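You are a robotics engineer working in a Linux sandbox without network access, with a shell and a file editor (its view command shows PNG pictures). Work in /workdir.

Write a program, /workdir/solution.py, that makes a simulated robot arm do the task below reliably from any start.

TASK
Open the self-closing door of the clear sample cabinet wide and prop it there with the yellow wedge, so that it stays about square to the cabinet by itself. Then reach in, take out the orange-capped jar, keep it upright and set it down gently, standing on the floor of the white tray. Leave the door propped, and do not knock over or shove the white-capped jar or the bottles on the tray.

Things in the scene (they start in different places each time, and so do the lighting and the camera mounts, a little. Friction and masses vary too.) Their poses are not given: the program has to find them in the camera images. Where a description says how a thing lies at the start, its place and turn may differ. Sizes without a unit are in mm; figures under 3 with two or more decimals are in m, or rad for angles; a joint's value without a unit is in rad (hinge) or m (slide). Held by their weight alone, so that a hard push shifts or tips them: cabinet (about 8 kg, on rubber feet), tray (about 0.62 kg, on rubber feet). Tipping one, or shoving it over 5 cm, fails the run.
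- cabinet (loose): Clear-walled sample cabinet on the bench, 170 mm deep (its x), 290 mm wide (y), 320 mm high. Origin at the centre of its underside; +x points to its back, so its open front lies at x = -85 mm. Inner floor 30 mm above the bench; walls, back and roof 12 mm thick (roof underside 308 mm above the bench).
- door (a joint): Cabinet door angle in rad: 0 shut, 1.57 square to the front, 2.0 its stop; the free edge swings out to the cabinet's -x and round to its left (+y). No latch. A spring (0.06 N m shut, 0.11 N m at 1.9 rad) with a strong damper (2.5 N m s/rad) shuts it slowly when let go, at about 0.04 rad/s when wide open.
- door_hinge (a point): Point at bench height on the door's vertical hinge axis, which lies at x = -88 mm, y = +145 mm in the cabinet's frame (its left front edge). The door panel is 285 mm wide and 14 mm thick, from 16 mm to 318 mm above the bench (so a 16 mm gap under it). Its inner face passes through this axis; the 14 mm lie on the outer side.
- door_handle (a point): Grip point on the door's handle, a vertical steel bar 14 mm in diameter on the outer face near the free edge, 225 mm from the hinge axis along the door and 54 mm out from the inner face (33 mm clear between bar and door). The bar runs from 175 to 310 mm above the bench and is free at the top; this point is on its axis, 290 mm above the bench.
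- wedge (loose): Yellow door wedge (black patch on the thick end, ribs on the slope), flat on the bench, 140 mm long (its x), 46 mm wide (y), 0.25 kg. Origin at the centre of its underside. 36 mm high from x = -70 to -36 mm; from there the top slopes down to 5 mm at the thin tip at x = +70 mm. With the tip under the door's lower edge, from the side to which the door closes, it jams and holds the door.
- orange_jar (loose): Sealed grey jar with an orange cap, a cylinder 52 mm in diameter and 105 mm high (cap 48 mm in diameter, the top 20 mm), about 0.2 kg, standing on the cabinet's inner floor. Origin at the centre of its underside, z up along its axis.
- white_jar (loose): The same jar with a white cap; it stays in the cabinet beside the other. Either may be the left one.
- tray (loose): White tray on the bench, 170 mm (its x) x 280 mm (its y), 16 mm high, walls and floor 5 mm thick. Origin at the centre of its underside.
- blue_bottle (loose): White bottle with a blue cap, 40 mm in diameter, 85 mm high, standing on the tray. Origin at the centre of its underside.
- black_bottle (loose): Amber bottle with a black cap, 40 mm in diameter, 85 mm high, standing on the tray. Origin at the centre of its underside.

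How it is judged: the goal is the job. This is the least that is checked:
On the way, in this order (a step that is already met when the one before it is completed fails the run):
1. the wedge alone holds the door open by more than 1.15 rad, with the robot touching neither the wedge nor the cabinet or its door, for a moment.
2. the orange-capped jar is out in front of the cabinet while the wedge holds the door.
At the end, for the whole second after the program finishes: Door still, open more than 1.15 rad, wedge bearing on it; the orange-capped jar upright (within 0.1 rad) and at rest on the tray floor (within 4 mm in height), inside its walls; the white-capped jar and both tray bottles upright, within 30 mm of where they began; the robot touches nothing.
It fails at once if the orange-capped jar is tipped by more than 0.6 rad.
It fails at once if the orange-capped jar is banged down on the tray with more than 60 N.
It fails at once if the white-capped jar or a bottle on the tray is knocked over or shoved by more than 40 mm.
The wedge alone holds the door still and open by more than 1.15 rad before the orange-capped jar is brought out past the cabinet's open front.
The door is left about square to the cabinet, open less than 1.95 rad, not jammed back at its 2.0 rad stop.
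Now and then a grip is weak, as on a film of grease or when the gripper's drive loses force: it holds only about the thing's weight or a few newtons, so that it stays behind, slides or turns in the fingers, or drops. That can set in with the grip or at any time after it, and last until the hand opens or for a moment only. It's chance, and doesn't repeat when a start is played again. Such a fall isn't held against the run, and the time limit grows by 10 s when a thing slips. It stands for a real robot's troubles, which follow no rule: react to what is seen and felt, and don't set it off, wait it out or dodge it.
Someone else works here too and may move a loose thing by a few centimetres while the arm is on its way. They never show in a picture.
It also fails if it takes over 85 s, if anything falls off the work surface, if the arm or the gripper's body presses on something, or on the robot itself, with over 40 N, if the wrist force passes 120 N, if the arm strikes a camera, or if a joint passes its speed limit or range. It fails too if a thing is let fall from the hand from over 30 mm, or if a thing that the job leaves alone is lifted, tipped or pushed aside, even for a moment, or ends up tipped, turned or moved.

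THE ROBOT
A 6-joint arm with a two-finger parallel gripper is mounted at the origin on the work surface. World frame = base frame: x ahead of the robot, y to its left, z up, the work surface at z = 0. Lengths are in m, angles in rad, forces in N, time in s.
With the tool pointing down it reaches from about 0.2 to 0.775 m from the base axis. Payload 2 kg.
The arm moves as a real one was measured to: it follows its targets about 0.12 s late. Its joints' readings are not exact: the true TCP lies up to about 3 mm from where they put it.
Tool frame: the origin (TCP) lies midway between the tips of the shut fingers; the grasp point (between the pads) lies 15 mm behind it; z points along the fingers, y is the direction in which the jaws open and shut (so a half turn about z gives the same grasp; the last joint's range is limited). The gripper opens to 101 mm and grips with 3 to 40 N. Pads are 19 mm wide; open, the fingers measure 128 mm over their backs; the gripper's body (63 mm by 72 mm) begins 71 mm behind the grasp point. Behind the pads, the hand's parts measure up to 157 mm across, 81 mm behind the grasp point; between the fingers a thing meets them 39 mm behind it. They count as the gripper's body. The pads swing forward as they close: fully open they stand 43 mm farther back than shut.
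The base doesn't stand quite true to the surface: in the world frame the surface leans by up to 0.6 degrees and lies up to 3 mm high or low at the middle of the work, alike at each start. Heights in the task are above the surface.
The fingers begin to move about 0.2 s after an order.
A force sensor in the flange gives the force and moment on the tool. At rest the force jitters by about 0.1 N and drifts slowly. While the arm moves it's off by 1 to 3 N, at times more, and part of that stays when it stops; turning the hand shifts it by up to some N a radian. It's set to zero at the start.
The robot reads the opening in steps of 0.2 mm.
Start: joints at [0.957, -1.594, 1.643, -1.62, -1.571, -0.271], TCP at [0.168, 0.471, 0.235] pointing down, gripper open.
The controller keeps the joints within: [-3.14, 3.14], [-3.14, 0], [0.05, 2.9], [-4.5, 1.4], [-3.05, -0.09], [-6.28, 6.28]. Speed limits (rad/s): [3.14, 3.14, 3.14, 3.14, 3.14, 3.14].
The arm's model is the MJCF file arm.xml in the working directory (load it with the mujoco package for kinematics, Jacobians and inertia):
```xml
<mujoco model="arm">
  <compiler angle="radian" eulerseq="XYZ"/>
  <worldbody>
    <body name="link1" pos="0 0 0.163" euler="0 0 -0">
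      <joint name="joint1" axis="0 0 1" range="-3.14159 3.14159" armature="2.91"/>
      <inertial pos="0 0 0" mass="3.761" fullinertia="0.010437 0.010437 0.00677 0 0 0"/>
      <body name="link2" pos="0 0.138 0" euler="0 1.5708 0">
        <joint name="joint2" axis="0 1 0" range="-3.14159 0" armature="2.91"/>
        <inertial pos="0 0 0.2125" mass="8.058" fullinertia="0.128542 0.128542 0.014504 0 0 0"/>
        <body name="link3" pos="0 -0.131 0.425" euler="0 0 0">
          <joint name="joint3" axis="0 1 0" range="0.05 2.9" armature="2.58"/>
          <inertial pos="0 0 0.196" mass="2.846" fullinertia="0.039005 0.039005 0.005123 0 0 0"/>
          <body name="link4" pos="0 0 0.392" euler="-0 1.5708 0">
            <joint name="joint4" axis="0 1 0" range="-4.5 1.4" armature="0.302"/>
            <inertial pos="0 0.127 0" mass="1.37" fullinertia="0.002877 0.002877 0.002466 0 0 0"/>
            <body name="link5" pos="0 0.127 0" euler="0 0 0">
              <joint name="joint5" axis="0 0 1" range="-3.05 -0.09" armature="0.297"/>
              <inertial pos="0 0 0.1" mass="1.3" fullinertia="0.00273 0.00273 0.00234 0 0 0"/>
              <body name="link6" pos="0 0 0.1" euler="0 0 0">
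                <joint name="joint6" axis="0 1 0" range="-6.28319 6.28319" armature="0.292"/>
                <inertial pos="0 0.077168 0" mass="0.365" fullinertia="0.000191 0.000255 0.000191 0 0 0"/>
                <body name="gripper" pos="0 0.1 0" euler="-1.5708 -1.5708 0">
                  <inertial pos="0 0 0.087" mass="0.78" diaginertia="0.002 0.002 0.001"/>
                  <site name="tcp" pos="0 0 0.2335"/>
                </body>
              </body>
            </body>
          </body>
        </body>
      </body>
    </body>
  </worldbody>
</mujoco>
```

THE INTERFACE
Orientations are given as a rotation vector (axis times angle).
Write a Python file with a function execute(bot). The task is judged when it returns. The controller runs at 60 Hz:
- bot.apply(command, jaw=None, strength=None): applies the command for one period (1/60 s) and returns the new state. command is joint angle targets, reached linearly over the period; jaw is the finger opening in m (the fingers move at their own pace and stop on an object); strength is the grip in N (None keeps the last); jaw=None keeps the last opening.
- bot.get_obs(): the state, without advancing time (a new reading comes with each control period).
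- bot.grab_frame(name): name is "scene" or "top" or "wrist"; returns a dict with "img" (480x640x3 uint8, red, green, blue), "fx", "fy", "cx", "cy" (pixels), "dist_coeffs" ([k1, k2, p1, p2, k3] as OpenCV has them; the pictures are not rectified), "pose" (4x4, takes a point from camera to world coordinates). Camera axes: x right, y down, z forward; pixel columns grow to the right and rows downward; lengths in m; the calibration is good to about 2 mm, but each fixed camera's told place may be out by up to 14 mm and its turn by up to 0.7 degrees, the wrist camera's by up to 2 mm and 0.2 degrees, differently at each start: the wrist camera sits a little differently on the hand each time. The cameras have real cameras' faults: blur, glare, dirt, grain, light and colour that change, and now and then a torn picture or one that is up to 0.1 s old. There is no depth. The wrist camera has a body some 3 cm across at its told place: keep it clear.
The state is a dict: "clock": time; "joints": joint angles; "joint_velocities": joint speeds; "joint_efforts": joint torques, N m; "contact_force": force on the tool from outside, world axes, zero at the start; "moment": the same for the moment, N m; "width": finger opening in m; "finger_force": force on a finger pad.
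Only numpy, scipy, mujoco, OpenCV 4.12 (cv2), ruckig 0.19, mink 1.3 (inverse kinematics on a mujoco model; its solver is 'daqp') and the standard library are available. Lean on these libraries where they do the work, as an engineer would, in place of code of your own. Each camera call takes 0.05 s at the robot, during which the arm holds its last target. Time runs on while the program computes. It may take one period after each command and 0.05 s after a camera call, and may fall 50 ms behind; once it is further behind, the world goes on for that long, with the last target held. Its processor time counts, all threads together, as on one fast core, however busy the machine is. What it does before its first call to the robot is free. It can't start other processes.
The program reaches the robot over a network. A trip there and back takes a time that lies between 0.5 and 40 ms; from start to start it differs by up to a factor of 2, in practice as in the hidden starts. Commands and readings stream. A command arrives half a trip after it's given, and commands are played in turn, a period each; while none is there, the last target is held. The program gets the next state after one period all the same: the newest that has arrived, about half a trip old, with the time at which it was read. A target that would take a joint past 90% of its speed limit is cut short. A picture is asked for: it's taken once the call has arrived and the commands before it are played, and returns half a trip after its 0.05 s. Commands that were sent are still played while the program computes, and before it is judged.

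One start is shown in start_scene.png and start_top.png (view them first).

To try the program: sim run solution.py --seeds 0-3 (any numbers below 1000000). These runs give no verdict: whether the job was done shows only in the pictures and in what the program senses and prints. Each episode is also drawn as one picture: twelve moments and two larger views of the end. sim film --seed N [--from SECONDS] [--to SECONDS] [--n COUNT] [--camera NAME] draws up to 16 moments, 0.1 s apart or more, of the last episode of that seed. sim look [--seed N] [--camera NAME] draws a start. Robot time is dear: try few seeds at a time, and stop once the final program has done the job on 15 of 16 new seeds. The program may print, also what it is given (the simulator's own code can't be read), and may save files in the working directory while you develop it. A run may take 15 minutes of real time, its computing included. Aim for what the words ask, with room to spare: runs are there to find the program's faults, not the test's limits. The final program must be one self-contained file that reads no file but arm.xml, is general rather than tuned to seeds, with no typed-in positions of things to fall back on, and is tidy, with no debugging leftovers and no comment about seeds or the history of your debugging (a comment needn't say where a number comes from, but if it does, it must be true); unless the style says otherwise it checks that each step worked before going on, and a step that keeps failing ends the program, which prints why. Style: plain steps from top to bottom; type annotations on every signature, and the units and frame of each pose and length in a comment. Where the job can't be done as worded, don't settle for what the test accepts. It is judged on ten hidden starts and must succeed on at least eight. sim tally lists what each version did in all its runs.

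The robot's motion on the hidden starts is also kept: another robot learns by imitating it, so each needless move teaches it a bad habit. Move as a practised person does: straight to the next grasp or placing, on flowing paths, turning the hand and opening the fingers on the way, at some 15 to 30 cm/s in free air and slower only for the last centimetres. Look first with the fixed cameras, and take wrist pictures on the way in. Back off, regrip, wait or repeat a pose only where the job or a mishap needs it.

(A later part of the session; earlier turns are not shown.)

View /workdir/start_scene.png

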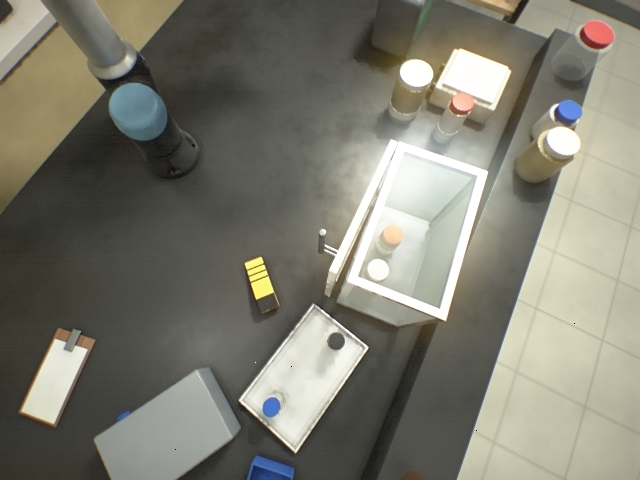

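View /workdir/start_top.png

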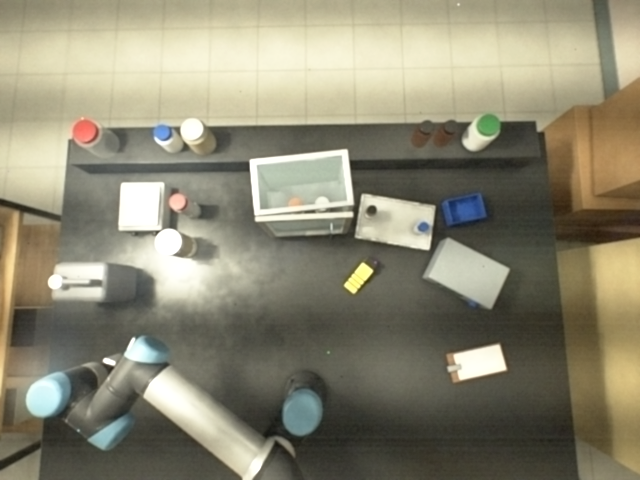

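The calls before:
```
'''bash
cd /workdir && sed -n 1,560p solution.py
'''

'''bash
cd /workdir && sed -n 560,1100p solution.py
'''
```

```text
"""Prop the cabinet's door open with the wedge, then move the orange-capped jar to the tray.

Lengths are in m, angles in rad, forces in N and times in s. Points and poses are in the
world (robot base) frame unless a comment names another.
  thing pose: [x, y, z, yaw] of the thing's origin.
  hand pose:  [x, y, z, yaw, tilt] of the TCP. Yaw is the heading of the tool's x axis (the
              camera's side); tilt 0 points down, and a positive tilt puts the camera under the hand.
  area:       (x min, x max, y min, y max) of a search.
  match:      the share, 0 to 1, of a model's visible edges that were found in a picture.
  edges:      (n, 2, 3) short line pieces with the brighter side on their left, as a camera sees them.
"""
from __future__ import annotations

from collections import deque
from dataclasses import dataclass
from functools import partial
from typing import Any, Callable, Iterator, Sequence

import cv2
import mink
import mujoco
import numpy as np
from scipy.spatial.transform import Rotation

Array = np.ndarray
Test = Callable[[], bool]

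PERIOD = 1 / 60  # s
TRAVEL, APPROACH, NEAR = 0.28, 0.18, 0.09  # m/s: in free air, closing in, and for the last centimetres
CARRY = 0.22  # m/s with the jar in hand
LOWER, CREEP = 0.028, 0.015  # m/s: lowering a held thing, and feeling for the surface
TURN_RATE = 1.3  # rad/s
SWING_RATE = 0.7  # rad/s of the door; its damper then drags with about 8 N at the handle
ELBOW_LIMIT = 2.77  # rad; folded further, the arm can bring its wrist against its shoulder
TRIES = 5
UP = np.array([0.0, 0.0, 1.0])
WORK_AREA = (0.2, 0.8, -0.5, 0.4)  # m, x and y limits of the bench area that is searched
FIXED = ("scene", "top", "scene", "top")  # cameras to try in turn
WRIST = ("wrist",) * 3
# Balls round what stands out from the open hand (camera, knuckles, body): tool frame x, y, z and radius, m.
HAND_BALLS = np.array([[0.089, -0.022, -0.173, 0.016], [0, 0.05, -0.066, 0.015], [0, -0.05, -0.066, 0.015],
                       [0, 0, -0.14, 0.042], [0, 0, -0.3, 0.042]])
HAND_ROOM = 0.012  # m to keep between those and the cabinet

CABINET_FRONT, CABINET_SIDE = -0.085, 0.145  # m, cabinet frame x and |y|
CABINET_FLOOR, CABINET_CEILING = 0.030, 0.308  # m above the bench
HINGE = np.array([-0.088, 0.145, 0.0])  # m, cabinet frame
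HANDLE = np.array([-0.054, -0.225, 0.298])  # m, door frame (at the hinge; the cabinet's axes when shut)
DOOR_WIDTH = 0.285  # m
DOOR_WIDE, DOOR_SQUARE = 1.86, np.pi / 2  # rad, where the door is let go and where it is propped
BAR_WIDTH, WEDGE_WIDTH, JAR_WIDTH = 0.014, 0.046, 0.052  # m
BAR_OPENING, OPENING = 0.034, 0.066  # m between the open fingers: for the bar, and for wedge and jar
WEDGE_TIP = np.array([0.070, 0.0, 0.0])  # m, wedge frame
WEDGE_BITE = 0.0324  # m, wedge frame x at which the slope is as high as the gap under the door
WEDGE_LEAN, WEDGE_FAR_LEAN = -0.45, -0.65  # rad, tilts that keep the hand away from what is behind the wedge
WEDGE_RADIUS = 0.255  # m from the hinge, where the wedge goes under the door
JAR_GRIP = 0.082  # m above the jar's underside
JAR_LIFT = 0.018  # m above the cabinet's floor
JAR_CARRY = 0.031  # m above the bench: over the tray's wall, yet with only a short fall if it slips
JAR_ROOM = 0.034  # m from the jar's axis to an edge that it is to stand clear of
TRAY_FRONT, TRAY_END = -0.085, 0.14  # m, tray frame x and |y|
TRAY_FLOOR = 0.005  # m above the bench


class StepFailed(Exception):
    """A step of the job could not be done."""


# ---------------------------------------------------------------- geometry


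def heading(yaw: float) -> Array:
    """Horizontal unit vector at a yaw."""
    return np.array([np.cos(yaw), np.sin(yaw), 0.0])


def nearest_turn(yaw: float, reference: float) -> float:
    """The same yaw, within half a turn of the reference."""
    return reference + (yaw - reference + np.pi) % (2 * np.pi) - np.pi


def to_world(pose: Array, points: Array | Sequence[float]) -> Array:
    """Points in a thing's frame to the world frame."""
    c, s = np.cos(pose[3]), np.sin(pose[3])
    return np.asarray(points) @ np.array([[c, s, 0], [-s, c, 0], [0, 0, 1]]) + pose[:3]


def to_local(pose: Array, points: Array) -> Array:
    """Points in the world frame to a thing's frame."""
    return to_world(np.array([0, 0, 0, -pose[3]]), points - pose[:3])


def box_gaps(pose: Array, half_size: Sequence[float], points: Array) -> Array:
    """Level distances of points from a box round a thing's origin; 0 over it."""
    return np.linalg.norm(np.maximum(np.abs(to_local(pose, points)[..., :2]) - half_size, 0), axis=-1)


def door_pose(cabinet: Array, angle: float) -> Array:
    """Thing pose of the door frame at a door angle."""
    return np.r_[to_world(cabinet, HINGE), cabinet[3] - angle]


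def tool_axes(yaw: float, tilt: float) -> Array:
    """Rotation from the tool frame to the world frame."""
    return Rotation.from_euler("ZYX", [yaw, tilt, np.pi]).as_matrix()


def pad_depth(width: float) -> float:
    """How far the middle of the pads lies behind the TCP; they swing back on 55 mm links."""
    return 0.070 - np.sqrt(0.055**2 - (width / 2 + 0.003) ** 2)


def hand_pose(point: Array, yaw: float, tilt: float, width: float) -> Array:
    """Hand pose that puts the middle of the pads at a point when they are `width` apart."""
    return np.r_[point + pad_depth(width) * tool_axes(yaw, tilt)[:, 2], yaw, tilt]


def hand_parts(width: float) -> list[Array]:
    """Tool-frame points round each fingertip and link, and round the hand's body, at an opening."""
    half, tip = width / 2, 0.015 - pad_depth(width)
    fingertip = [(half + y, tip + z) for z in (0.002, -0.035) for y in (-0.002, 0.015)]
    link = [*fingertip[2:], (half + 0.031, tip - 0.044), (half + 0.031, tip - 0.062), (0.035, -0.11), (0.0, -0.088)]
    body = [(-0.025, -0.094), (0.025, -0.094), (-0.04, -0.14), (0.04, -0.14)]
    parts = [(fingertip, 0.011, 1), (fingertip, 0.011, -1), (link, 0.013, 1), (link, 0.013, -1), (body, 0.02, 1)]
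    return [np.array([[x, side * y, z] for y, z in outline for x in (-thick, thick)]) for outline, thick, side in parts]


def shifted(hand: Array, offset: Array) -> Array:
    """A hand pose moved by an offset."""
    return hand + np.r_[offset, 0, 0]


# ---------------------------------------------------------------- edge models


def chain(points: Array) -> Array:
    """Edges between successive points."""
    return np.stack([points[:-1], points[1:]], axis=1)


def rectangle(x: Sequence[float], y: Sequence[float], z: Sequence[float], step: float) -> Array:
    """Edges round a bright rectangle; z holds its heights at the two x limits."""
    corners = np.array([[x[0], y[0], z[0]], [x[1], y[0], z[1]], [x[1], y[1], z[1]], [x[0], y[1], z[0]]])
    sides = zip(corners, np.roll(corners, -1, axis=0))
    return np.concatenate([chain(np.linspace(a, b, 2 + int(np.linalg.norm(b - a) / step))) for a, b in sides])


def arc(centre: Array, radius: float, start: float, sweep: float, pieces: int) -> Array:
    """Edges along a horizontal arc, bright inside if the sweep is positive."""
    angles = start + np.linspace(0, sweep, pieces + 1)
    return chain(centre + radius * np.c_[np.cos(angles), np.sin(angles), 0 * angles])


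def slope(start: float, end: float) -> Array:
    """Edges round the stretch of the wedge's slope between two x values of its frame."""
    return rectangle((start, end), (-0.023, 0.023), np.interp((start, end), (-0.036, 0.070), (0.036, 0.005)), 0.008)


# Each in its thing's own frame, m.
ROOF_EDGES = np.concatenate([rectangle((-0.085, 0.085), (-0.145, 0.145), (0.32, 0.32), 0.010),
                             rectangle((-0.071, 0.071), (-0.131, 0.131), (0.32, 0.32), 0.016)[:, ::-1]])
DOOR_EDGES = rectangle((-0.014, 0.0), (-0.285, 0.0), (0.318, 0.318), 0.010)
BAR_EDGES = arc(np.r_[HANDLE[:2], 0.310], BAR_WIDTH / 2, 0, 2 * np.pi, 16)
SLOPE_EDGES = slope(-0.036, 0.070)
RIBBED_EDGES = np.concatenate([slope(-0.036, 0.010), slope(0.014, 0.028), slope(0.032, 0.046), slope(0.050, 0.070)])
SLOPE_MIDDLE = np.array([0.017, 0.0, 0.0])
RIBS = np.array([[[x, y, 0.0255 - 0.2925 * x] for y in (-0.012, 0, 0.012)] for x in (0.012, 0.030, 0.048)])
PLAIN_SLOPE = RIBS + [-0.027, 0, 0.008]
TRAY_EDGES = rectangle((-0.085, 0.085), (-0.14, 0.14), (0.016, 0.016), 0.012)
BOTTLE_EDGES = arc(0.09 * UP, 0.018, 0, -2 * np.pi, 20)


def cabinet_edges(state: Array) -> Array:
    """World edges of the roof's frame and the door's top; state is [cabinet pose, door angle]."""
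    door = to_world(door_pose(state, state[4]), np.concatenate([DOOR_EDGES, BAR_EDGES]))
    return np.concatenate([to_world(state, ROOF_EDGES), door])


def cap_edges(eye: Array, jar: Array) -> Array:
    """World edges of the outline of a jar's cap as seen from `eye`; jar is its [x, y, z]."""
    away = np.arctan2(jar[1] - eye[1], jar[0] - eye[0])
    far = arc(jar + 0.105 * UP, 0.024, away - np.pi / 2, np.pi, 12)
    near = arc(jar + 0.085 * UP, 0.024, away + np.pi / 2, np.pi, 12)
    return np.concatenate([far, chain(np.linspace(far[-1, 1], near[0, 0], 6)),
                           near, chain(np.linspace(near[-1, 1], far[0, 0], 6))])


# ---------------------------------------------------------------- vision

# Weights of red, green and blue that make a thing stand out bright.
GREY, RED = (0.3, 0.5, 0.2), (1.0, 0.0, 0.0)
YELLOW, ORANGE = (0.7, 0.7, -1.0), (1.0, 0.0, -1.0)


class View:
    """One picture with its calibration."""

    def __init__(self, frame: dict[str, Any], shift: Array, hidden: Sequence[Array]) -> None:
        """shift corrects the camera's place; each array of world points in `hidden` spans a part of the hand."""
        self.rgb = cv2.GaussianBlur(frame["img"], (0, 0), 1.0).astype(np.float32)
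        self.focal = np.array([frame["fx"], frame["fy"]])
        self.centre = np.array([frame["cx"], frame["cy"]])
        self.radial = np.asarray(frame["dist_coeffs"])[[4, 1, 0]]
        self.axes = frame["pose"][:3, :3]
        self.eye = frame["pose"][:3, 3] + shift
        self.clear = np.zeros(self.rgb.shape[:2], np.float32)
        self.clear[4:-4, 4:-4] = 1
        for part in hidden:
            cv2.fillConvexPoly(self.clear, cv2.convexHull(self.project(part).astype(np.int32)), 0)

    def project(self, points: Array) -> Array:
        """World points to pixels."""
        local = (points - self.eye) @ self.axes
        flat = local[..., :2] / np.maximum(local[..., 2:], 1e-3)
        r2 = np.minimum((flat**2).sum(-1, keepdims=True), 1.2)
        return flat * (1 + r2 * np.polyval(self.radial, r2)) * self.focal + self.centre

    def read(self, colour: Sequence[float], pixels: Array) -> Array:
        """Brightness in a colour at an (m, n, 2) array of pixels."""
        rgb = cv2.remap(self.rgb, pixels.astype(np.float32), None, cv2.INTER_LINEAR, borderMode=cv2.BORDER_REPLICATE)
        return rgb @ np.float32(colour)

    def sees(self, pixels: Array) -> Array:
        """Which of an (m, n, 2) array of pixels show the scene."""
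        return cv2.remap(self.clear, pixels.astype(np.float32), None, cv2.INTER_NEAREST) > 0

    def search(self, colour: Sequence[float], shapes: Sequence[Array], area: Sequence[float], cell: float,
               avoid: Array | None = None) -> tuple[int, Array]:
        """Slide edge shapes over an area on a grid of `cell` m, keeping away from the point `avoid`.

        Returns which shape matches best, and the [x, y, 0] offset at which it does.
        """
        level = shapes[0][..., 2].mean()
        eye = self.eye - [np.mean(area[:2]), np.mean(area[2:]), 0]
        shapes = [eye + (shape - eye) * (level - eye[2]) / (shape[..., 2:] - eye[2]) for shape in shapes]
        rim = int(max(np.abs(shape[..., :2]).max() for shape in shapes) / cell) + 2
        xs, ys = (np.arange(low - rim * cell, high + rim * cell, cell) for low, high in (area[:2], area[2:]))
        grid = np.stack(np.broadcast_arrays(xs[:, None], ys, level), axis=-1)
        pixels = self.project(grid)
        gx, gy = np.gradient(cv2.GaussianBlur(self.read(colour, pixels), (0, 0), 0.8))
        weight = self.sees(pixels) / (np.hypot(gx, gy) + 6)
        gx, gy = gx * weight, gy * weight
        places = grid[rim:-rim, rim:-rim] * [1, 1, 0]
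        rows, columns = places.shape[:2]
        scores = np.zeros((len(shapes), rows, columns), np.float32)
        for score, shape in zip(scores, shapes):
            cells = np.rint(shape.mean(axis=1)[:, :2] / cell).astype(int) + rim
            along = shape[:, 1, :2] - shape[:, 0, :2]
            along /= np.linalg.norm(along, axis=1, keepdims=True) + 1e-9
            for (i, j), (tx, ty) in zip(cells.tolist(), along.tolist()):
                score += tx * gy[i:i + rows, j:j + columns] - ty * gx[i:i + rows, j:j + columns]
        if avoid is not None:
            scores[:, np.linalg.norm((places - avoid)[..., :2], axis=-1) < 0.045] = -np.inf
        best, i, j = np.unravel_index(scores.argmax(), scores.shape)
        return int(best), places[i, j]

    def fit(self, colour: Sequence[float], model: Callable[[Array], Array], guess: Array, spread: Sequence[float],
            reaches: Sequence[int]) -> tuple[Array, float]:
        """Adjust a model's parameters until its world edges lie on the picture's.

        spread is the doubt about each guessed parameter, reaches how many pixels each pass looks aside.
        Returns the parameters and the share of the visible edges that match.
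        """
        state, prior = np.array(guess, float), np.asarray(spread) ** -2.0
        for reach in reaches:
            ends = self.project(model(state))
            middle, along = ends.mean(axis=1), ends[:, 1] - ends[:, 0]
            normal = along[:, ::-1] * [1, -1] / np.linalg.norm(along, axis=1, keepdims=True)
            steps = np.arange(-reach - 1, reach + 1.1, 0.5)
            across = middle[:, None] + steps[:, None] * normal[:, None]
            profile = np.mean([self.read(colour, across + part * along[:, None]) for part in (-0.3, 0, 0.3)], axis=0)
            rise, steps = (profile[:, 4:] - profile[:, :-4]) / 2, steps[2:-2]
            peak = (rise * np.exp(-0.5 * (steps / reach) ** 2)).argmax(axis=1)
            inner = np.clip(peak, 1, len(steps) - 2)
            before, top, after = (rise[np.arange(len(peak)), inner + k] for k in (-1, 0, 1))
            miss = steps[inner] + 0.25 * np.clip((before - after) / np.minimum(before - 2 * top + after, -1e-6), -2, 2)
            visible = self.sees(middle[None])[0]
            found = visible & (top > 2) & (peak == inner)
            nudged = [self.project(model(state + nudge)).mean(axis=1) for nudge in 1e-4 * np.eye(len(state))]
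            jacobian = ((nudged - middle) * normal).sum(axis=-1).T / 1e-4
            change = np.zeros(len(state))
            for scale in np.geomspace(reach, max(0.7, reach / 6), 5):
                weighted = jacobian.T * found / (1 + ((miss - jacobian @ change) / scale) ** 2) ** 2 / 4
                pull = weighted @ miss + prior * (guess - state)
                change = np.linalg.solve(weighted @ jacobian + np.diag(prior), pull)
            state += change
        matched = found & (np.abs(miss - jacobian @ change) < 1.5)
        return state, matched.sum() / max(visible.sum(), len(visible) / 4)


def around(point: Array, reach: float) -> tuple[float, float, float, float]:
    """The square search area that reaches this far from a point."""
    return point[0] - reach, point[0] + reach, point[1] - reach, point[1] + reach


def find_cabinet(view: View) -> tuple[Array, float]:
    """[cabinet pose, door angle] and match, from a fixed camera, with the door nearly shut."""
    states = [np.array([0, 0, 0, yaw, 0.02]) for yaw in np.arange(-0.4, 0.41, 0.04)]
    best, place = view.search(GREY, [cabinet_edges(state) for state in states], WORK_AREA, 0.004)
    guesses = [np.r_[place, states[best][3], angle] for angle in np.arange(0.01, 0.2, 0.04)]
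    return best_of([view.fit(GREY, cabinet_edges, guess, (0.01, 0.01, 0.005, 0.05, 0.1), (3, 2)) for guess in guesses])


def find_cabinet_closely(rough: Array, view: View) -> tuple[Array, float]:
    """[cabinet pose, door angle] and match, from the wrist camera above the handle."""
    angles = np.unique(np.maximum(rough[4] + np.array([-0.06, -0.03, 0, 0.03]), 0))
    states = [np.r_[0, 0, 0, rough[3] + turn, angle] for turn in (-0.03, 0, 0.03) for angle in angles]
    best, place = view.search(GREY, [cabinet_edges(state) for state in states], around(rough, 0.045), 0.002)
    return view.fit(GREY, cabinet_edges, np.r_[place, states[best][3:]], (0.005, 0.005, 0.003, 0.03, 0.03), (8, 4, 2))


def find_roof(cabinet: Array, view: View) -> tuple[Array, float]:
    """Cabinet pose and match as a fixed camera has it, near a known pose."""
    _, place = view.search(GREY, [to_world(cabinet * [0, 0, 1, 1], ROOF_EDGES)], around(cabinet, 0.03), 0.003)
    guess = np.r_[place[:2], cabinet[2:]]
    return view.fit(GREY, partial(to_world, points=ROOF_EDGES), guess, (0.01, 0.01, 0.005, 0.02), (3, 2))


def find_door(cabinet: Array, expected: float, view: View) -> tuple[Array, float]:
    """[door angle] and match, for a known cabinet pose."""
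    def edges(angle: Array) -> Array:
        return to_world(door_pose(cabinet, angle[0]), DOOR_EDGES)

    angles = expected + np.arange(-0.4, 0.2, 0.025)
    return best_of([view.fit(GREY, edges, np.array([angle]), (0.05,), (6, 2)) for angle in angles])


def find_wedge(view: View) -> tuple[Array, float]:
    """Wedge pose and match, from a fixed camera. The dark ribs tell which end is the tip."""
    yaws = np.arange(0, np.pi, 0.12)
    shapes = [to_world(np.array([0, 0, 0, yaw]), (SLOPE_EDGES - SLOPE_MIDDLE) * [1, 1, 0] + 0.02 * UP) for yaw in yaws]
    best, place = view.search(YELLOW, shapes, WORK_AREA, 0.005)
    options = []
    for yaw in (yaws[best], yaws[best] + np.pi):
        guess = np.r_[to_world(np.r_[place, yaw], -SLOPE_MIDDLE), yaw]
        pose, match = view.fit(GREY, partial(to_world, points=SLOPE_EDGES), guess, (0.01, 0.01, 0.003, 0.1), (3, 2))
        ribs, plain = (view.read(GREY, view.project(to_world(pose, points))).mean() for points in (RIBS, PLAIN_SLOPE))
        options.append(((pose, match), plain - ribs))
    return best_of(options)[0]


def find_wedge_closely(rough: Array, view: View) -> tuple[Array, float]:
    """Wedge pose and match, from the wrist camera above a rough pose."""
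    yaws = rough[3] + np.arange(-0.64, 0.65, 0.08)
    shapes = [to_world(np.array([0, 0, 0, yaw]), RIBBED_EDGES) for yaw in yaws]
    best, place = view.search(YELLOW, shapes, around(rough, 0.07), 0.002)
    guess = np.r_[place, yaws[best]]
    return view.fit(GREY, partial(to_world, points=RIBBED_EDGES), guess, (0.01, 0.01, 0.003, 0.1), (8, 4, 2))


def find_wedge_between_fingers(rough: Array, view: View) -> tuple[Array, float]:
    """Wedge pose and match, from the wrist camera with the open hand still round the wedge."""
    return view.fit(GREY, partial(to_world, points=RIBBED_EDGES), rough, (0.02, 0.02, 0.001, 0.1), (60, 15, 4))


def find_jar(colour: Sequence[float], roughs: Sequence[Array], reach: float, view: View) -> tuple[Array, float]:
    """[x, y, z] and match, by its cap, of a jar that stands within `reach` of one of the rough places and as high."""
    fits = []
    for rough in roughs:
        _, place = view.search(colour, [cap_edges(view.eye, rough) - rough * [1, 1, 0]], around(rough, reach), 0.003)
        guess = place + rough[2] * UP
        fits.append(view.fit(colour, partial(cap_edges, view.eye), guess, (0.02, 0.02, 0.003), (10, 5, 3)))
    return best_of(fits)


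def find_tray(view: View) -> tuple[Array, float]:
    """Rows of [tray pose, one bottle's pose, the other's] and the worst match, from a fixed camera."""
    yaws = np.arange(-0.6, 0.61, 0.06)
    best, place = view.search(GREY, [to_world(np.array([0, 0, 0, yaw]), TRAY_EDGES) for yaw in yaws], WORK_AREA, 0.005)
    tray_model, bottle_model = partial(to_world, points=TRAY_EDGES), partial(to_world, points=BOTTLE_EDGES)
    fits = [view.fit(GREY, tray_model, np.r_[place, yaws[best]], (0.01, 0.01, 0.002, 0.05), (4, 2))]
    inside = to_world(fits[0][0], TRAY_EDGES * [0.7, 0.82, 1]).reshape(-1, 3)
    area = (inside[:, 0].min(), inside[:, 0].max(), inside[:, 1].min(), inside[:, 1].max())
    place = None
    for _ in range(2):
        _, place = view.search(RED, [BOTTLE_EDGES], area, 0.003, place)
        fits.append(view.fit(RED, bottle_model, np.r_[place, 0], (0.005, 0.005, 0.001, 0.01), (2,)))
    return np.array([pose for pose, _ in fits]), min(match for _, match in fits)


def best_of(options: Sequence[tuple[Any, float]]) -> tuple[Any, float]:
    """The (result, score) pair with the highest score."""
    return options[int(np.argmax([score for _, score in options]))]


# ---------------------------------------------------------------- robot


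class Robot:
    """Moves the hand along straight legs that a sliding average rounds into one flowing path."""

    def __init__(self, bot: Any) -> None:
        model = mujoco.MjModel.from_xml_path("arm.xml")
        model.joint("joint3").range[1] = ELBOW_LIMIT
        self.bot = bot
        self.target, self.measured = mink.Configuration(model), mink.Configuration(model)
        self.task = mink.FrameTask("tcp", "site", position_cost=1.0, orientation_cost=0.3)
        self.limits = [mink.ConfigurationLimit(model)]
        self.window = np.hanning(32)[1:-1] / np.hanning(32).sum()
        self.camera_shift = {name: np.zeros(3) for name in ("scene", "top", "wrist")}  # m
        self.jaw: float | None = None  # m
        self.strength: float | None = None  # N
        self.held = (0.0, 0.0)  # opening (m) and finger force (N) that the last grip should keep
        self.state = bot.get_obs()
        self.forces = deque([np.array(self.state["contact_force"])] * 18, maxlen=18)  # N, the last 0.3 s
        self.target.update(self.state["joints"])
        tcp = self.tcp()
        self.goal = np.r_[tcp[:3, 3], np.arctan2(tcp[1, 0], tcp[0, 0]), 0.0]  # hand pose
        self.recent = deque([self.goal] * len(self.window), maxlen=len(self.window))

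    def tcp(self) -> Array:
        """Measured 4x4 transform from the tool frame to the world frame."""
        self.measured.update(self.state["joints"])
        return self.measured.get_transform_frame_to_world("tcp", "site").as_matrix()

    def step(self, goal: Array) -> None:
        """Feed one hand pose into the path and run one control period."""
        self.goal = goal
        self.recent.append(goal)
        pose = self.window @ np.array(self.recent)
        turn = mink.SO3.from_matrix(tool_axes(*pose[3:]))
        self.task.set_target(mink.SE3.from_rotation_and_translation(turn, pose[:3]))
        for _ in range(2):
            velocity = mink.solve_ik(self.target, [self.task], PERIOD, "daqp", 1e-6, limits=self.limits)
            self.target.integrate_inplace(velocity, PERIOD)
        self.state = self.bot.apply(self.target.q, self.jaw, self.strength)
        self.forces.append(np.array(self.state["contact_force"]))

    def glide(self, goal: Array, speed: float, unless: Test | None = None) -> bool:
        """Run a leg to a hand pose; the next leg blends in. False if `unless` cut it short."""
        way = goal - self.goal
        seconds = max(np.linalg.norm(way[:3]) / speed, np.linalg.norm(way[3:]) / TURN_RATE)
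        for pose in np.linspace(self.goal, goal, int(seconds / PERIOD) + 2)[1:]:
            self.step(pose)
            if unless is not None and unless():
                return False
        return True

    def wait(self, seconds: float, unless: Test | None = None) -> bool:
        """Keep the goal where it is. False if `unless` cut the wait short."""
        for _ in range(round(seconds / PERIOD)):
            self.step(self.goal)
            if unless is not None and unless():
                return False
        return True

    def arrive(self, unless: Test | None = None) -> bool:
        """Let the path run out at its goal. False if `unless` cut it short."""
        return self.wait(0.55, unless)

    def halt(self, back_up: Array | float) -> None:
        """Drop the rest of the path. Along the axes where `back_up` is 1, also undo the arm's lag."""
        self.goal = self.window @ np.array(self.recent)
        self.goal[:3] += back_up * (self.tcp()[:3, 3] - self.goal[:3])
        self.recent.extend([self.goal] * len(self.window))
        self.step(self.goal)

    def jolt(self) -> Array:
        """How the force on the tool changed in the last quarter second; the sensor's drift is slower."""
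        return self.forces[-1] - np.mean(list(self.forces)[:6], axis=0)

    def bumped(self) -> bool:
        """Whether the hand just ran into something."""
        return bool(np.linalg.norm(self.jolt()) > 10)

    def landed(self) -> bool:
        """Whether the held thing just met a surface."""
        return bool(self.jolt()[2] > 4.5)

    def slipping(self) -> bool:
        """Whether the fingers have lost the force or the opening with which they gripped."""
        width, force = self.held
        return abs(self.state["width"] - width) > 0.0025 or self.state["finger_force"] < 0.6 * force

    def empty(self) -> bool:
        """Whether the fingers have closed on nothing."""
        return self.state["width"] < self.held[0] - 0.008

    def follow(self, legs: Sequence[tuple[Array, float]], unless: Test) -> bool:
        """Run (hand pose, speed) legs in turn. False if `unless` cut them short."""
        return all(self.glide(goal, speed, unless) for goal, speed in legs)

    def reach(self, legs: Sequence[tuple[Array, float]]) -> bool:
        """Run (hand pose, speed) legs to a stop. False if the hand bumped into something."""
        if self.follow(legs, self.bumped) and self.arrive(self.bumped):
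            return True
        self.halt(1.0)
        return False

    def carry(self, legs: Sequence[tuple[Array, float]], pause: float = 0.0) -> bool:
        """Run (hand pose, speed) legs with a thing in hand. Stops, with False, if it slips or strikes something."""
        def trouble() -> bool:
            return self.slipping() or np.linalg.norm(self.jolt()) > 14

        if self.follow(legs, trouble) and self.wait(pause, trouble):
            return True
        self.halt(UP)
        return False

    def touch_down(self, rest: Array) -> float:
        """Lower the held thing until it meets a surface, which it should at the hand pose `rest`.

        Returns how far above that pose the hand stopped.
        """
        def done() -> bool:
            return self.landed() or self.empty()

        lowest = rest if self.slipping() else shifted(rest, -0.008 * UP)  # weak fingers would only slide on
        legs = [(pose, speed) for pose, speed in ((shifted(rest, 0.008 * UP), LOWER), (lowest, CREEP))
                if pose[2] < self.goal[2] - 0.001]
        if legs and not (self.follow(legs, done) and self.arrive(done)):
            self.halt(UP)
        return self.goal[2] - rest[2]

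    def grip(self, width: float, strength: float) -> bool:
        """Close the fingers, anew if they feel weak. True once they press on something `width` across."""
        def pressing() -> bool:
            return self.state["finger_force"] > 0.7 * strength

        self.held = (width - 0.001, strength)  # the pads give a little
        for attempt in range(3):
            if attempt:
                self.release(width + 0.014)
            self.jaw, self.strength = 0.0, strength
            self.wait(0.7, pressing)
            self.wait(0.08)
            self.forces.extend([self.forces[-1]] * len(self.forces))
            if not self.slipping() or abs(self.state["width"] - self.held[0]) > 0.0025:
                break
        return not self.slipping()

    def start_opening(self, width: float) -> None:
        """Order the fingers open, so that they move while the cameras look."""
        self.jaw = width
        self.wait(PERIOD)

    def release(self, width: float) -> None:
        """Open the fingers to `width` and wait until they are nearly there."""
        def loose() -> bool:
            return self.state["width"] > width - 0.006

        self.jaw = width
        self.wait(1.5, loose)

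    def view(self, camera: str) -> View:
        """Take a picture."""
        hidden = []
        if camera == "wrist":
            tcp = self.tcp()
            hidden = [part @ tcp[:3, :3].T + tcp[:3, 3] for part in hand_parts(self.state["width"])]
        return View(self.bot.grab_frame(camera), self.camera_shift[camera], hidden)

    def find(self, finder: Callable[[View], tuple[Array, float]], cameras: Sequence[str], good: float,
             poor: float) -> Array | None:
        """Try cameras in turn until a match is good; else take the best one, or None if that is poor."""
        results = []
        for camera in cameras:
            results.append(finder(self.view(camera)))
            if results[-1][1] >= good:
                break
```

```text
                break
        result, match = best_of(results)
        return result if match >= poor else None


# ---------------------------------------------------------------- the job


@dataclass
class Cabinet:
    """What is known of the cabinet and its door."""

    pose: Array  # thing pose
    angle: float  # rad, the door's when last seen or held
    seen: float  # s, when that was

    def angle_at(self, clock: float) -> float:
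        """The door's angle at a later time if nothing holds it, from its spring and damper."""
        return max(0.0, self.angle - (clock - self.seen) * (0.06 + 0.026 * self.angle) / 2.5)

    def door_gap(self, point: Array) -> float:
        """How far a point lies from the plane of the door's inner face, on the side to which it closes."""
        return to_local(door_pose(self.pose, self.angle), point)[0]

    def shut(self) -> bool:
        """Whether the door has yet to be opened."""
        return self.angle < 0.25

    def contains(self, point: Array) -> bool:
        """Whether a point lies over the cabinet's floor."""
        x, y, _ = to_local(self.pose, point)
        return x > CABINET_FRONT and abs(y) < CABINET_SIDE


def attempts(step: str) -> Iterator[int]:
    """Count the tries at a step, and end the job when they run out."""
    yield from range(TRIES)
    raise StepFailed(f"could not {step} in {TRIES} tries")


def need(found: Array | None, thing: str) -> Array:
    """End the job if a thing was not found."""
    if found is None:
        raise StepFailed(f"cannot see {thing}")
    return found


def locate_cabinet(robot: Robot) -> Cabinet:
    """Find the cabinet, with its door nearly shut, with the fixed cameras."""
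    state = need(robot.find(find_cabinet, FIXED, 0.8, 0.3), "the cabinet")
    return Cabinet(state[:4], state[4], robot.state["clock"])


def locate_wedge(robot: Robot) -> Array:
    """The wedge's rough thing pose, from the fixed cameras."""
    return need(robot.find(find_wedge, FIXED, 0.8, 0.5), "the wedge")


def locate_tray(robot: Robot) -> tuple[Array, Array]:
    """The tray's thing pose, and the place in its frame for the jar: midway between the bottles."""
    poses = need(robot.find(find_tray, FIXED, 0.7, 0.4), "the tray with its two bottles")
    return poses[0], np.array([-0.02, to_local(poses[0], poses[1:, :3])[:, 1].mean(), 0.0])


def read_door(robot: Robot, cabinet: Cabinet, expected: float) -> None:
    """Measure the door's angle with the fixed cameras."""
    cabinet.angle = need(robot.find(partial(find_door, cabinet.pose, expected), FIXED, 0.45, 0.3), "the door")[0]
    cabinet.seen = robot.state["clock"]


# Step 1: see that the wedge is out of the door's way.


def wedge_grip(tilt: float) -> Array:
    """Where the pads go, in the wedge's frame: on its thick end, or nearer the middle for a leaning hand.

    That is high enough for the open fingertips to pass over the wall of a tray beside the wedge.
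    """
    return np.array([-0.02, 0.0, 0.027] if tilt < WEDGE_LEAN / 2 else [-0.045, 0.0, 0.031])


def wedge_grasp(wedge: Array, tilt: float = 0.0) -> Array:
    """Hand pose on the wedge, with the camera on the side away from the tip."""
    return hand_pose(to_world(wedge, wedge_grip(tilt)), nearest_turn(wedge[3] + np.pi, -0.5), tilt, WEDGE_WIDTH)


def wedge_in_hand(robot: Robot) -> Array:
    """Thing pose that the wedge has on the bench if it lies in the hand as it was gripped."""
    pads = robot.goal[:3] - pad_depth(WEDGE_WIDTH) * tool_axes(*robot.goal[3:])[:, 2]
    yaw = robot.goal[3] + np.pi
    return np.r_[to_world(np.r_[pads, yaw], -wedge_grip(robot.goal[4]))[:2], 0.0, yaw]


def hand_gap(cabinet: Cabinet, hand: Array) -> float:
    """Level distance from the hand, with its camera, to the cabinet and to a shut door and its handle."""
    centres = hand[:3] + HAND_BALLS[:, :3] @ tool_axes(*hand[3:]).T
    gaps = box_gaps(cabinet.pose, (-CABINET_FRONT, CABINET_SIDE), centres)
    if cabinet.shut():
        bar = to_world(door_pose(cabinet.pose, cabinet.angle), HANDLE)
        gaps = np.minimum(gaps - 0.017, np.linalg.norm((centres - bar)[:, :2], axis=1) - BAR_WIDTH / 2)
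    return (gaps - HAND_BALLS[:, 3]).min()


def sweep_gap(cabinet: Cabinet, wedge: Array) -> float:
    """How far the part of the wedge that is too high to pass under the door lies outside the door's sweep."""
    rim = to_world(wedge, rectangle((-0.070, WEDGE_BITE), (-0.023, 0.023), (0, 0), 0.01)[:, 0])
    return np.linalg.norm((rim - to_world(cabinet.pose, HINGE))[:, :2], axis=1).min() - DOOR_WIDTH


def wedge_tilt(cabinet: Cabinet, wedge: Array) -> float:
    """Hand tilt for gripping the wedge: upright if there is room and the door is open, else leaning away."""
    if not cabinet.shut() and hand_gap(cabinet, wedge_grasp(wedge)) > HAND_ROOM:
        return 0.0
    return WEDGE_LEAN if hand_gap(cabinet, wedge_grasp(wedge, WEDGE_LEAN)) > 2 * HAND_ROOM else WEDGE_FAR_LEAN


def at_bench(robot: Robot) -> bool:
    """Whether the fingertips are about as low as the wedge."""
    return robot.goal[2] < 0.04


def look_at_wedge(robot: Robot, cabinet: Cabinet, rough: Array) -> Array | None:
    """Go to the wedge near a rough pose and find it with the wrist camera; no move if the hand is round it."""
    if at_bench(robot):
        if not robot.empty():
            wedge = robot.find(partial(find_wedge_between_fingers, rough), WRIST[:2], 0.3, 0.3)
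            if wedge is not None and abs(wedge[3] - rough[3]) < 0.25 and abs(to_local(wedge, robot.goal[:3])[1]) < 0.01:
                return wedge
        robot.glide(shifted(robot.goal, 0.045 * UP), APPROACH)
    robot.jaw = OPENING
    grasp = wedge_grasp(rough, wedge_tilt(cabinet, rough))
    ahead = 0.06 if grasp[4] else np.clip(cabinet.door_gap(grasp[:3]) - 0.11, 0, 0.055)
    lookout = shifted(grasp, ahead * heading(rough[3]) + 0.095 * UP)
    if robot.goal[2] > CABINET_CEILING:  # keeps the camera above the roof until it is past the cabinet
        robot.glide(shifted(lookout, 0.11 * UP), TRAVEL)
    robot.glide(lookout, TRAVEL)
    robot.arrive()
    return robot.find(partial(find_wedge_closely, rough), WRIST, 0.7, 0.45)


def grip_wedge(robot: Robot, cabinet: Cabinet, rough: Array) -> None:
    """Grip the wedge, which lies near a rough thing pose."""
    for _ in attempts("grip the wedge"):
        wedge = look_at_wedge(robot, cabinet, rough)
        if wedge is None:
            rough = locate_wedge(robot)
            continue
        rough, grasp = wedge, wedge_grasp(wedge, wedge_tilt(cabinet, wedge))
        above = [] if at_bench(robot) else [(shifted(grasp, 0.045 * UP), APPROACH)]
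        if robot.reach([*above, (grasp, NEAR)]) and robot.grip(WEDGE_WIDTH, 35.0):
            return
        if not robot.empty():
            robot.release(OPENING)


def way_to_room(cabinet: Cabinet, tray: Array, wedge: Array) -> Array:
    """The shortest offset that takes the wedge out of a shut door's sweep and to where an upright hand fits."""
    def tray_gap(offset: Array) -> float:
        outline = rectangle((-0.07, 0.07), (-0.035, 0.035), (0, 0), 0.02)[:, 0]  # wedge frame, with the fingers
        return box_gaps(tray, (-TRAY_FRONT, TRAY_END), to_world(wedge, outline) + offset).min()

    tray_room = min(0.03, tray_gap(np.zeros(3)))
    for distance in np.arange(0.03, 0.2, 0.01):
        for turn in (0.0, 0.35, 0.7, 1.05):  # from straight out of the cabinet round toward its right
            offset = -distance * heading(cabinet.pose[3] + turn)
            there = wedge + np.r_[offset, 0]
            if (hand_gap(cabinet, wedge_grasp(there)) > 2 * HAND_ROOM
                    and (sweep_gap(cabinet, there) > 0.03 or not cabinet.shut())
                    and min(tray_gap(part * offset) for part in (0.3, 0.6, 1.0)) >= tray_room):
                return offset
    raise StepFailed("there is no room to draw the wedge to")


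def draw_wedge_clear(robot: Robot, cabinet: Cabinet) -> Array:
    """Draw the held wedge along the bench to where it has room, and let go. Returns its rough thing pose."""
    offset = way_to_room(cabinet, locate_tray(robot)[0], wedge_in_hand(robot))
    lifted = shifted(robot.goal, 0.003 * UP)
    robot.carry([(lifted, NEAR), (shifted(lifted, offset), APPROACH)], pause=0.45)
    if not robot.empty():
        robot.release(OPENING)
    return wedge_in_hand(robot)


def clear_door_sweep(robot: Robot, cabinet: Cabinet) -> None:
    """If the opening door would run into the wedge, draw the wedge out of its way."""
    wedge = locate_wedge(robot)
    if sweep_gap(cabinet, wedge) > 0.01:
        return
    for _ in attempts("get the wedge out of the door's way"):
        grip_wedge(robot, cabinet, wedge)
        seen = look_at_wedge(robot, cabinet, draw_wedge_clear(robot, cabinet))
        wedge = locate_wedge(robot) if seen is None else seen
        if sweep_gap(cabinet, wedge) > 0.01:
            robot.glide(shifted(robot.goal, 0.05 * UP), APPROACH)
            # Up past the handle's top before closing in on it, with part of the turn toward it made on the way.
            robot.glide(np.r_[robot.goal[:2], HANDLE[2] + 0.03, robot.goal[3] + 0.8, 0.0], TRAVEL)
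            return


# Step 2: open the door.


def handle_grasp(cabinet: Cabinet, angle: float, offset: Sequence[float] = (0, 0, 0)) -> Array:
    """Hand pose on the handle, one finger behind the bar; the offset is in the door frame."""
    door = door_pose(cabinet.pose, angle)
    return hand_pose(to_world(door, HANDLE + offset), door[3] + np.pi / 2, 0.0, BAR_WIDTH)


def grip_handle(robot: Robot, rough: Cabinet) -> Cabinet:
    """Take the handle from above. Returns the cabinet as the wrist camera found it on the way in."""
    for attempt in attempts("grip the handle"):
        robot.jaw = 0.1  # wide open, the fingers are out of the picture's way
        above = (0, -0.005, 0.095 + 0.015 * attempt)
        robot.glide(handle_grasp(rough, rough.angle_at(robot.state["clock"] + 2), above), TRAVEL)
        robot.arrive()
        angle = rough.angle_at(robot.state["clock"])
        if rough.shut():  # only beside a nearly shut door is the roof in the picture too
            state = robot.find(partial(find_cabinet_closely, np.r_[rough.pose, angle]), WRIST, 0.55, 0.3)
        else:
            door = robot.find(partial(find_door, rough.pose, angle), WRIST, 0.55, 0.3)
            state = None if door is None else np.r_[rough.pose, door]
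        if state is None:
            continue
        cabinet = Cabinet(state[:4], state[4], robot.state["clock"])

        robot.jaw = BAR_OPENING
        cabinet.angle = cabinet.angle_at(cabinet.seen + 1.3)
        grasp = handle_grasp(cabinet, cabinet.angle)
        if robot.reach([(shifted(grasp, 0.055 * UP), APPROACH), (grasp, NEAR)]) and robot.grip(BAR_WIDTH, 20.0):
            return cabinet
        leave_handle(robot)


def leave_handle(robot: Robot) -> None:
    """Let go of the bar and rise over the door's top."""
    robot.release(BAR_OPENING)
    robot.glide(np.r_[robot.goal[:2], HANDLE[2] + 0.06, robot.goal[3:]], APPROACH)


def swing_door(robot: Robot, cabinet: Cabinet) -> bool:
    """Pull the held handle round the hinge until the door is wide open. False if the bar got away or stuck."""
    for angle in np.arange(cabinet.angle, DOOR_WIDE, SWING_RATE * PERIOD):
        robot.step(handle_grasp(cabinet, angle))
        if abs(robot.state["width"] - BAR_WIDTH) > 0.009 or np.linalg.norm(robot.jolt()) > 20:
            robot.halt(0.0)
            break
    robot.arrive()
    cabinet.angle, cabinet.seen = cabinet.pose[3] + np.pi / 2 - robot.goal[3], robot.state["clock"]
    return cabinet.angle > DOOR_WIDE - 0.1 and not robot.empty()


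def open_door(robot: Robot, cabinet: Cabinet) -> Cabinet:
    """Swing the door wide, ending with the fingers opening round the bar. Returns the cabinet as now known."""
    for _ in attempts("open the door"):
        cabinet = grip_handle(robot, cabinet)
        if swing_door(robot, cabinet):
            robot.start_opening(BAR_OPENING)
            return cabinet
        leave_handle(robot)


def align_fixed_cameras(robot: Robot, cabinet: Cabinet) -> None:
    """Shift each fixed camera so that it sees the cabinet where the wrist camera did."""
    for camera in FIXED[:2]:
        seen = robot.find(partial(find_roof, cabinet.pose), (camera, camera), 0.5, 0.4)
        if seen is not None:
            robot.camera_shift[camera] += cabinet.pose[:3] - seen[:3]


# Step 3: prop it with the wedge.


def wedge_at_door(cabinet: Cabinet, angle: float, short: float = 0.0) -> Array:
    """Hand pose that holds the wedge `short` m from bearing on the door at a door angle."""
    door = door_pose(cabinet.pose, angle)
    return wedge_grasp(np.r_[to_world(door, [WEDGE_BITE + short, -WEDGE_RADIUS, 0]), door[3] + np.pi])


def bring_wedge_to_door(robot: Robot, cabinet: Cabinet) -> bool:
    """Set the held wedge down with its tip just short of the door. False if it slipped or turned on the way."""
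    if cabinet.door_gap(to_world(wedge_in_hand(robot), WEDGE_TIP)) < 0.045:  # gripped anew at the door
        return True
    seconds = 2.0 + np.linalg.norm((wedge_at_door(cabinet, DOOR_SQUARE, 0.05) - robot.goal)[:3]) / TRAVEL
    angle = min(DOOR_SQUARE, cabinet.angle_at(robot.state["clock"] + seconds))
    if angle < 0.9:
        raise StepFailed("the door has shut too far to get the wedge behind it")
    landing = wedge_at_door(cabinet, angle, 0.04)
    staging = shifted(wedge_at_door(cabinet, angle, 0.08), 0.016 * UP)
    lifted = shifted(robot.goal, 0.02 * UP)
    for back in np.arange(0, 0.15, 0.02):  # as far toward the robot as the hand needs to get round the cabinet
        drawn = shifted(lifted, -back * heading(cabinet.pose[3]))
        if min(hand_gap(cabinet, hand) for hand in np.linspace(drawn, staging, 20)) > 2 * HAND_ROOM:
            break
    carried = robot.carry([(lifted, NEAR), (drawn, APPROACH), (staging, TRAVEL), (shifted(landing, 0.008 * UP), NEAR)])
    high = robot.touch_down(np.r_[robot.goal[:2], landing[2], robot.goal[3:]])
    return carried and high < 0.008 and not robot.slipping()


def push_wedge_home(robot: Robot, cabinet: Cabinet) -> bool:
    """Slide the held wedge under the door, pushing that back to square if need be. False if it slipped."""
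    def trouble() -> bool:
        return robot.slipping() or np.linalg.norm(robot.jolt()[:2]) > 20

    home = wedge_at_door(cabinet, DOOR_SQUARE)
    home[2] = robot.goal[2] + 0.0015
    robot.glide(np.r_[robot.goal[:2], home[2:3], robot.goal[3:]], CREEP)
    if robot.glide(home, 0.07, trouble) and robot.arrive(trouble):
        return True
    robot.halt(1.0)
    return False


def door_holds(robot: Robot, cabinet: Cabinet) -> bool:
    """Watch the door until it stands still near square (True) or has shut well past that (False)."""
    while True:
        before, since = cabinet.angle, cabinet.seen
        read_door(robot, cabinet, before)
        if cabinet.angle < DOOR_SQUARE - 0.2:
            return False
        if before - cabinet.angle < 0.02 * (cabinet.seen - since):
            return True
        robot.wait(0.8)


def prop_door(robot: Robot, cabinet: Cabinet) -> Array:
    """Wedge the door square. Ends on the way in to the orange-capped jar and returns its rough [x, y, z]."""
    wedge = locate_wedge(robot)
    leave_handle(robot)
    across_door = heading(door_pose(cabinet.pose, cabinet.angle)[3])
    robot.glide(shifted(robot.goal, 0.12 * across_door), TRAVEL)
    for _ in attempts("prop the door"):
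        grip_wedge(robot, cabinet, wedge)
        if robot.goal[4] < WEDGE_LEAN / 2:  # a leaning hand would strike the door, so it makes room and grips anew
            wedge = draw_wedge_clear(robot, cabinet)
            continue
        placed = bring_wedge_to_door(robot, cabinet) and push_wedge_home(robot, cabinet)
        wedge = wedge_in_hand(robot)
        if robot.empty():
            read_door(robot, cabinet, cabinet.angle_at(robot.state["clock"]) + 0.1)
            continue
        robot.start_opening(OPENING)
        read_door(robot, cabinet, DOOR_SQUARE if placed else cabinet.angle_at(robot.state["clock"]) + 0.1)
        jar = locate_jar(robot, cabinet)
        robot.release(OPENING)
        if placed and cabinet.angle > DOOR_SQUARE - 0.1:
            robot.glide(shifted(robot.goal, 0.06 * UP), APPROACH)
            go_to_jar(robot, jar, cabinet.pose[3] - np.pi)
            if door_holds(robot, cabinet):
                return jar


# Step 4: move the jar to the tray.


def jar_grasp(jar: Array, yaw: float, tilt: float) -> Array:
    """Hand pose on a jar whose underside is at [x, y, z]."""
    return hand_pose(jar + JAR_GRIP * UP, yaw, tilt, JAR_WIDTH)


def jar_in_hand(robot: Robot) -> Array:
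    """[x, y, z] of the jar's underside if it sits in the hand as it was gripped."""
    return robot.goal[:3] - jar_grasp(np.zeros(3), *robot.goal[3:])[:3]


def locate_jar(robot: Robot, cabinet: Cabinet) -> Array:
    """Rough [x, y, z] of the orange-capped jar, seen through the cabinet's roof; it only aims the wrist camera."""
    middle = to_world(cabinet.pose, [-0.03, 0, CABINET_FLOOR])
    jar = need(robot.find(partial(find_jar, ORANGE, [middle], 0.1), FIXED[:1], 0.0, 0.0), "the orange-capped jar")
    # Cabinet frame limits that keep the hand at its lookout outside the cabinet and away from the door.
    x, y = np.clip(to_local(cabinet.pose, jar)[:2], (-0.06, -0.055), (-0.025, 0.035))
    return to_world(cabinet.pose, [x, y, CABINET_FLOOR])


def go_to_jar(robot: Robot, jar: Array, yaw: float) -> None:
    """Stop where the wrist camera sees a jar at [x, y, z], with the fingers just higher than its cap."""
    robot.glide(shifted(jar_grasp(jar, yaw, 0.65), 0.065 * heading(yaw) + 0.06 * UP), TRAVEL)
    robot.arrive()


def angles_into_cabinet(robot: Robot, cabinet: Cabinet, jar: Array) -> tuple[float, float]:
    """Hand yaw and tilt for a jar in the cabinet that keep clear of the roof, walls, door and other jar."""
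    local = to_local(cabinet.pose, jar)
    depth, headroom = local[0] - CABINET_FRONT, CABINET_CEILING - CABINET_FLOOR - JAR_GRIP - JAR_LIFT
    # As steep as it can be with the tool's axis 60 mm from the roof's front edge once the jar is lifted.
    tilt = max(0.62, np.arctan2(depth, headroom) + np.arcsin(0.06 / np.hypot(depth, headroom)))

    beside = [to_world(cabinet.pose, [local[0], y, CABINET_FLOOR]) for y in local[1] + np.array([-0.09, 0.09])]
    other = robot.find(partial(find_jar, GREY, beside, 0.04), WRIST[:1], 0.5, 0.5)
    # The hand from above, as (ahead of the jar, half width) in m: fingertips, knuckles, then the wrist with a margin.
    outline = np.array([[x, side * y, 0] for side in (-1, 1) for x, y in
                        ((0.015, 0.047), (0, 0.047), (-0.014, 0.048), (-0.028, 0.056), (-0.2, 0.06), (-0.3, 0.075))])
    options = []
    for swing in np.arange(-0.5, 0.51, 0.05):
        points = to_world(np.r_[local, swing], outline)
        inside = points[:, 0] > CABINET_FRONT - 0.015
        gap = min((CABINET_SIDE - 0.018 - np.abs(points[inside, 1])).min(), CABINET_SIDE - points[:, 1].max(), 0.01)
        if other is not None:
            to_other = (points - to_local(cabinet.pose, other))[:, :2]
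            gap = min(gap, np.linalg.norm(to_other, axis=1).min() - JAR_WIDTH / 2)
        options.append((swing, gap - 0.012 * abs(swing)))
    return cabinet.pose[3] - np.pi + best_of(options)[0], tilt


def look_at_jar(robot: Robot, cabinet: Cabinet, rough: Array) -> Array | None:
    """[x, y, z] of the orange-capped jar if the wrist camera sees it standing near a rough place."""
    roughs = [np.r_[rough[:2], cabinet.pose[2] + floor] for floor in (CABINET_FLOOR, TRAY_FLOOR / 2)]
    return robot.find(partial(find_jar, ORANGE, roughs, 0.1), WRIST, 0.7, 0.5)


def back_off_jar(robot: Robot) -> None:
    """Draw the hand back along the fingers, clear of the jar, and leave them open."""
    robot.glide(shifted(robot.goal, -0.09 * tool_axes(*robot.goal[3:])[:, 2]), APPROACH)
    robot.jaw = OPENING
    robot.arrive()


def grip_jar(robot: Robot, cabinet: Cabinet, rough: Array) -> None:
    """Grip the orange-capped jar near a rough [x, y, z], from its lookout or with the hand still round it."""
    for _ in attempts("grip the orange-capped jar"):
        jar = look_at_jar(robot, cabinet, rough)
        round_it = jar_in_hand(robot)[2] < rough[2] + 0.03
        if jar is None or (round_it and np.linalg.norm((jar - jar_in_hand(robot))[:2]) > 0.02):
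            if round_it:
                back_off_jar(robot)
            continue
        yaw, tilt = robot.goal[3:]
        if cabinet.contains(jar) and not round_it:
            yaw, tilt = angles_into_cabinet(robot, cabinet, jar)
        grasp = jar_grasp(jar, yaw, tilt)
        before = [] if round_it else [(shifted(grasp, -0.06 * tool_axes(yaw, tilt)[:, 2]), APPROACH)]
        if robot.reach([*before, (grasp, NEAR)]) and robot.grip(JAR_WIDTH, 25.0):
            return
        if not robot.empty():
            robot.release(OPENING)
        back_off_jar(robot)
        rough = jar


def on_tray(tray: Array, point: Array) -> bool:
    """Whether a point lies over the tray."""
    return box_gaps(tray, (-TRAY_FRONT, TRAY_END), point) == 0


def footing(cabinet: Cabinet, tray: Array, jar: Array) -> Array:
    """The nearest [x, y, z] at which a carried jar can stand, clear of the cabinet's sill and the tray's wall."""
    bench = cabinet.pose[2]
    for pose, front, side, floor in ((cabinet.pose, CABINET_FRONT, CABINET_SIDE, CABINET_FLOOR),
                                     (tray, TRAY_FRONT, TRAY_END, TRAY_FLOOR)):
        x, y, _ = to_local(pose, jar)
        if x > front - JAR_ROOM and abs(y) < side + JAR_ROOM:
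            over = x > front and abs(y) < side
            place = to_world(pose, [max(x, front + JAR_ROOM + 0.005) if over else front - JAR_ROOM, y, 0])
            return np.r_[place[:2], bench + floor * over]
    return np.r_[jar[:2], bench]


def carry_jar(robot: Robot, cabinet: Cabinet) -> Array:
    """Carry the held jar, low, out of the cabinet and in between the bottles; stop if it slips.

    Returns the tray's thing pose.
    """
    jar, (yaw, tilt) = jar_in_hand(robot), robot.goal[3:]
    tray, spot = locate_tray(robot)

    def over_tray(x: float, y: float) -> Array:
        """Hand pose that carries the jar over a point of the tray's frame."""
        return jar_grasp(np.r_[to_world(tray, [x, y, 0])[:2], cabinet.pose[2] + JAR_CARRY], tray[3] - np.pi, tilt)

    if cabinet.contains(jar):
        out = to_world(cabinet.pose, [CABINET_FRONT - 0.055, to_local(cabinet.pose, jar)[1], CABINET_FLOOR + JAR_LIFT])
        legs = [(shifted(robot.goal, JAR_LIFT * UP), NEAR), (jar_grasp(out, yaw, tilt), APPROACH)]
    else:
        legs = [(shifted(robot.goal, JAR_CARRY * UP), NEAR)]
    if to_local(tray, jar)[1] > TRAY_END:
        legs.append((over_tray(TRAY_FRONT - 0.047, TRAY_END), CARRY))
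    if robot.carry([*legs, (over_tray(TRAY_FRONT - 0.043, spot[1]), CARRY)], pause=0.4):
        tray, spot = locate_tray(robot)  # it may have been moved meanwhile
        robot.carry([(over_tray(TRAY_FRONT - 0.025, spot[1]), APPROACH), (over_tray(*spot[:2]), APPROACH)])
    return tray


def move_jar(robot: Robot, cabinet: Cabinet, jar: Array) -> None:
    """Stand the orange-capped jar, which is near a rough [x, y, z], on the tray and leave it."""
    for _ in attempts("stand the orange-capped jar on the tray"):
        grip_jar(robot, cabinet, jar)
        tray = carry_jar(robot, cabinet)

        # At the tray, or wherever the jar began to slip, it is set down and let go.
        jar = footing(cabinet, tray, jar_in_hand(robot))
        rest = jar_grasp(jar, *robot.goal[3:])
        if robot.glide(np.r_[rest[:2], robot.goal[2:]], NEAR, robot.empty):
            robot.touch_down(rest)
        dropped = robot.empty()
        if not dropped:
            robot.release(OPENING)
        if dropped or on_tray(tray, jar):
            back_off_jar(robot)
            jar = need(look_at_jar(robot, cabinet, jar), "the orange-capped jar standing upright")
            if on_tray(tray, jar):
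                return


def execute(bot: Any) -> None:
    """Do the job, or print why it was given up."""
    robot = Robot(bot)
    try:
        cabinet = locate_cabinet(robot)
        clear_door_sweep(robot, cabinet)
        cabinet = open_door(robot, cabinet)
        align_fixed_cameras(robot, cabinet)
        jar = prop_door(robot, cabinet)
        move_jar(robot, cabinet, jar)
        read_door(robot, cabinet, cabinet.angle)
        if cabinet.angle < DOOR_SQUARE - 0.25:
            raise StepFailed("the door did not stay propped")
        print(f"Done: the jar stands on the tray and the door is propped at {cabinet.angle:.2f} rad.")
    except StepFailed as reason:
        print(f"Stopped: {reason}.")
```

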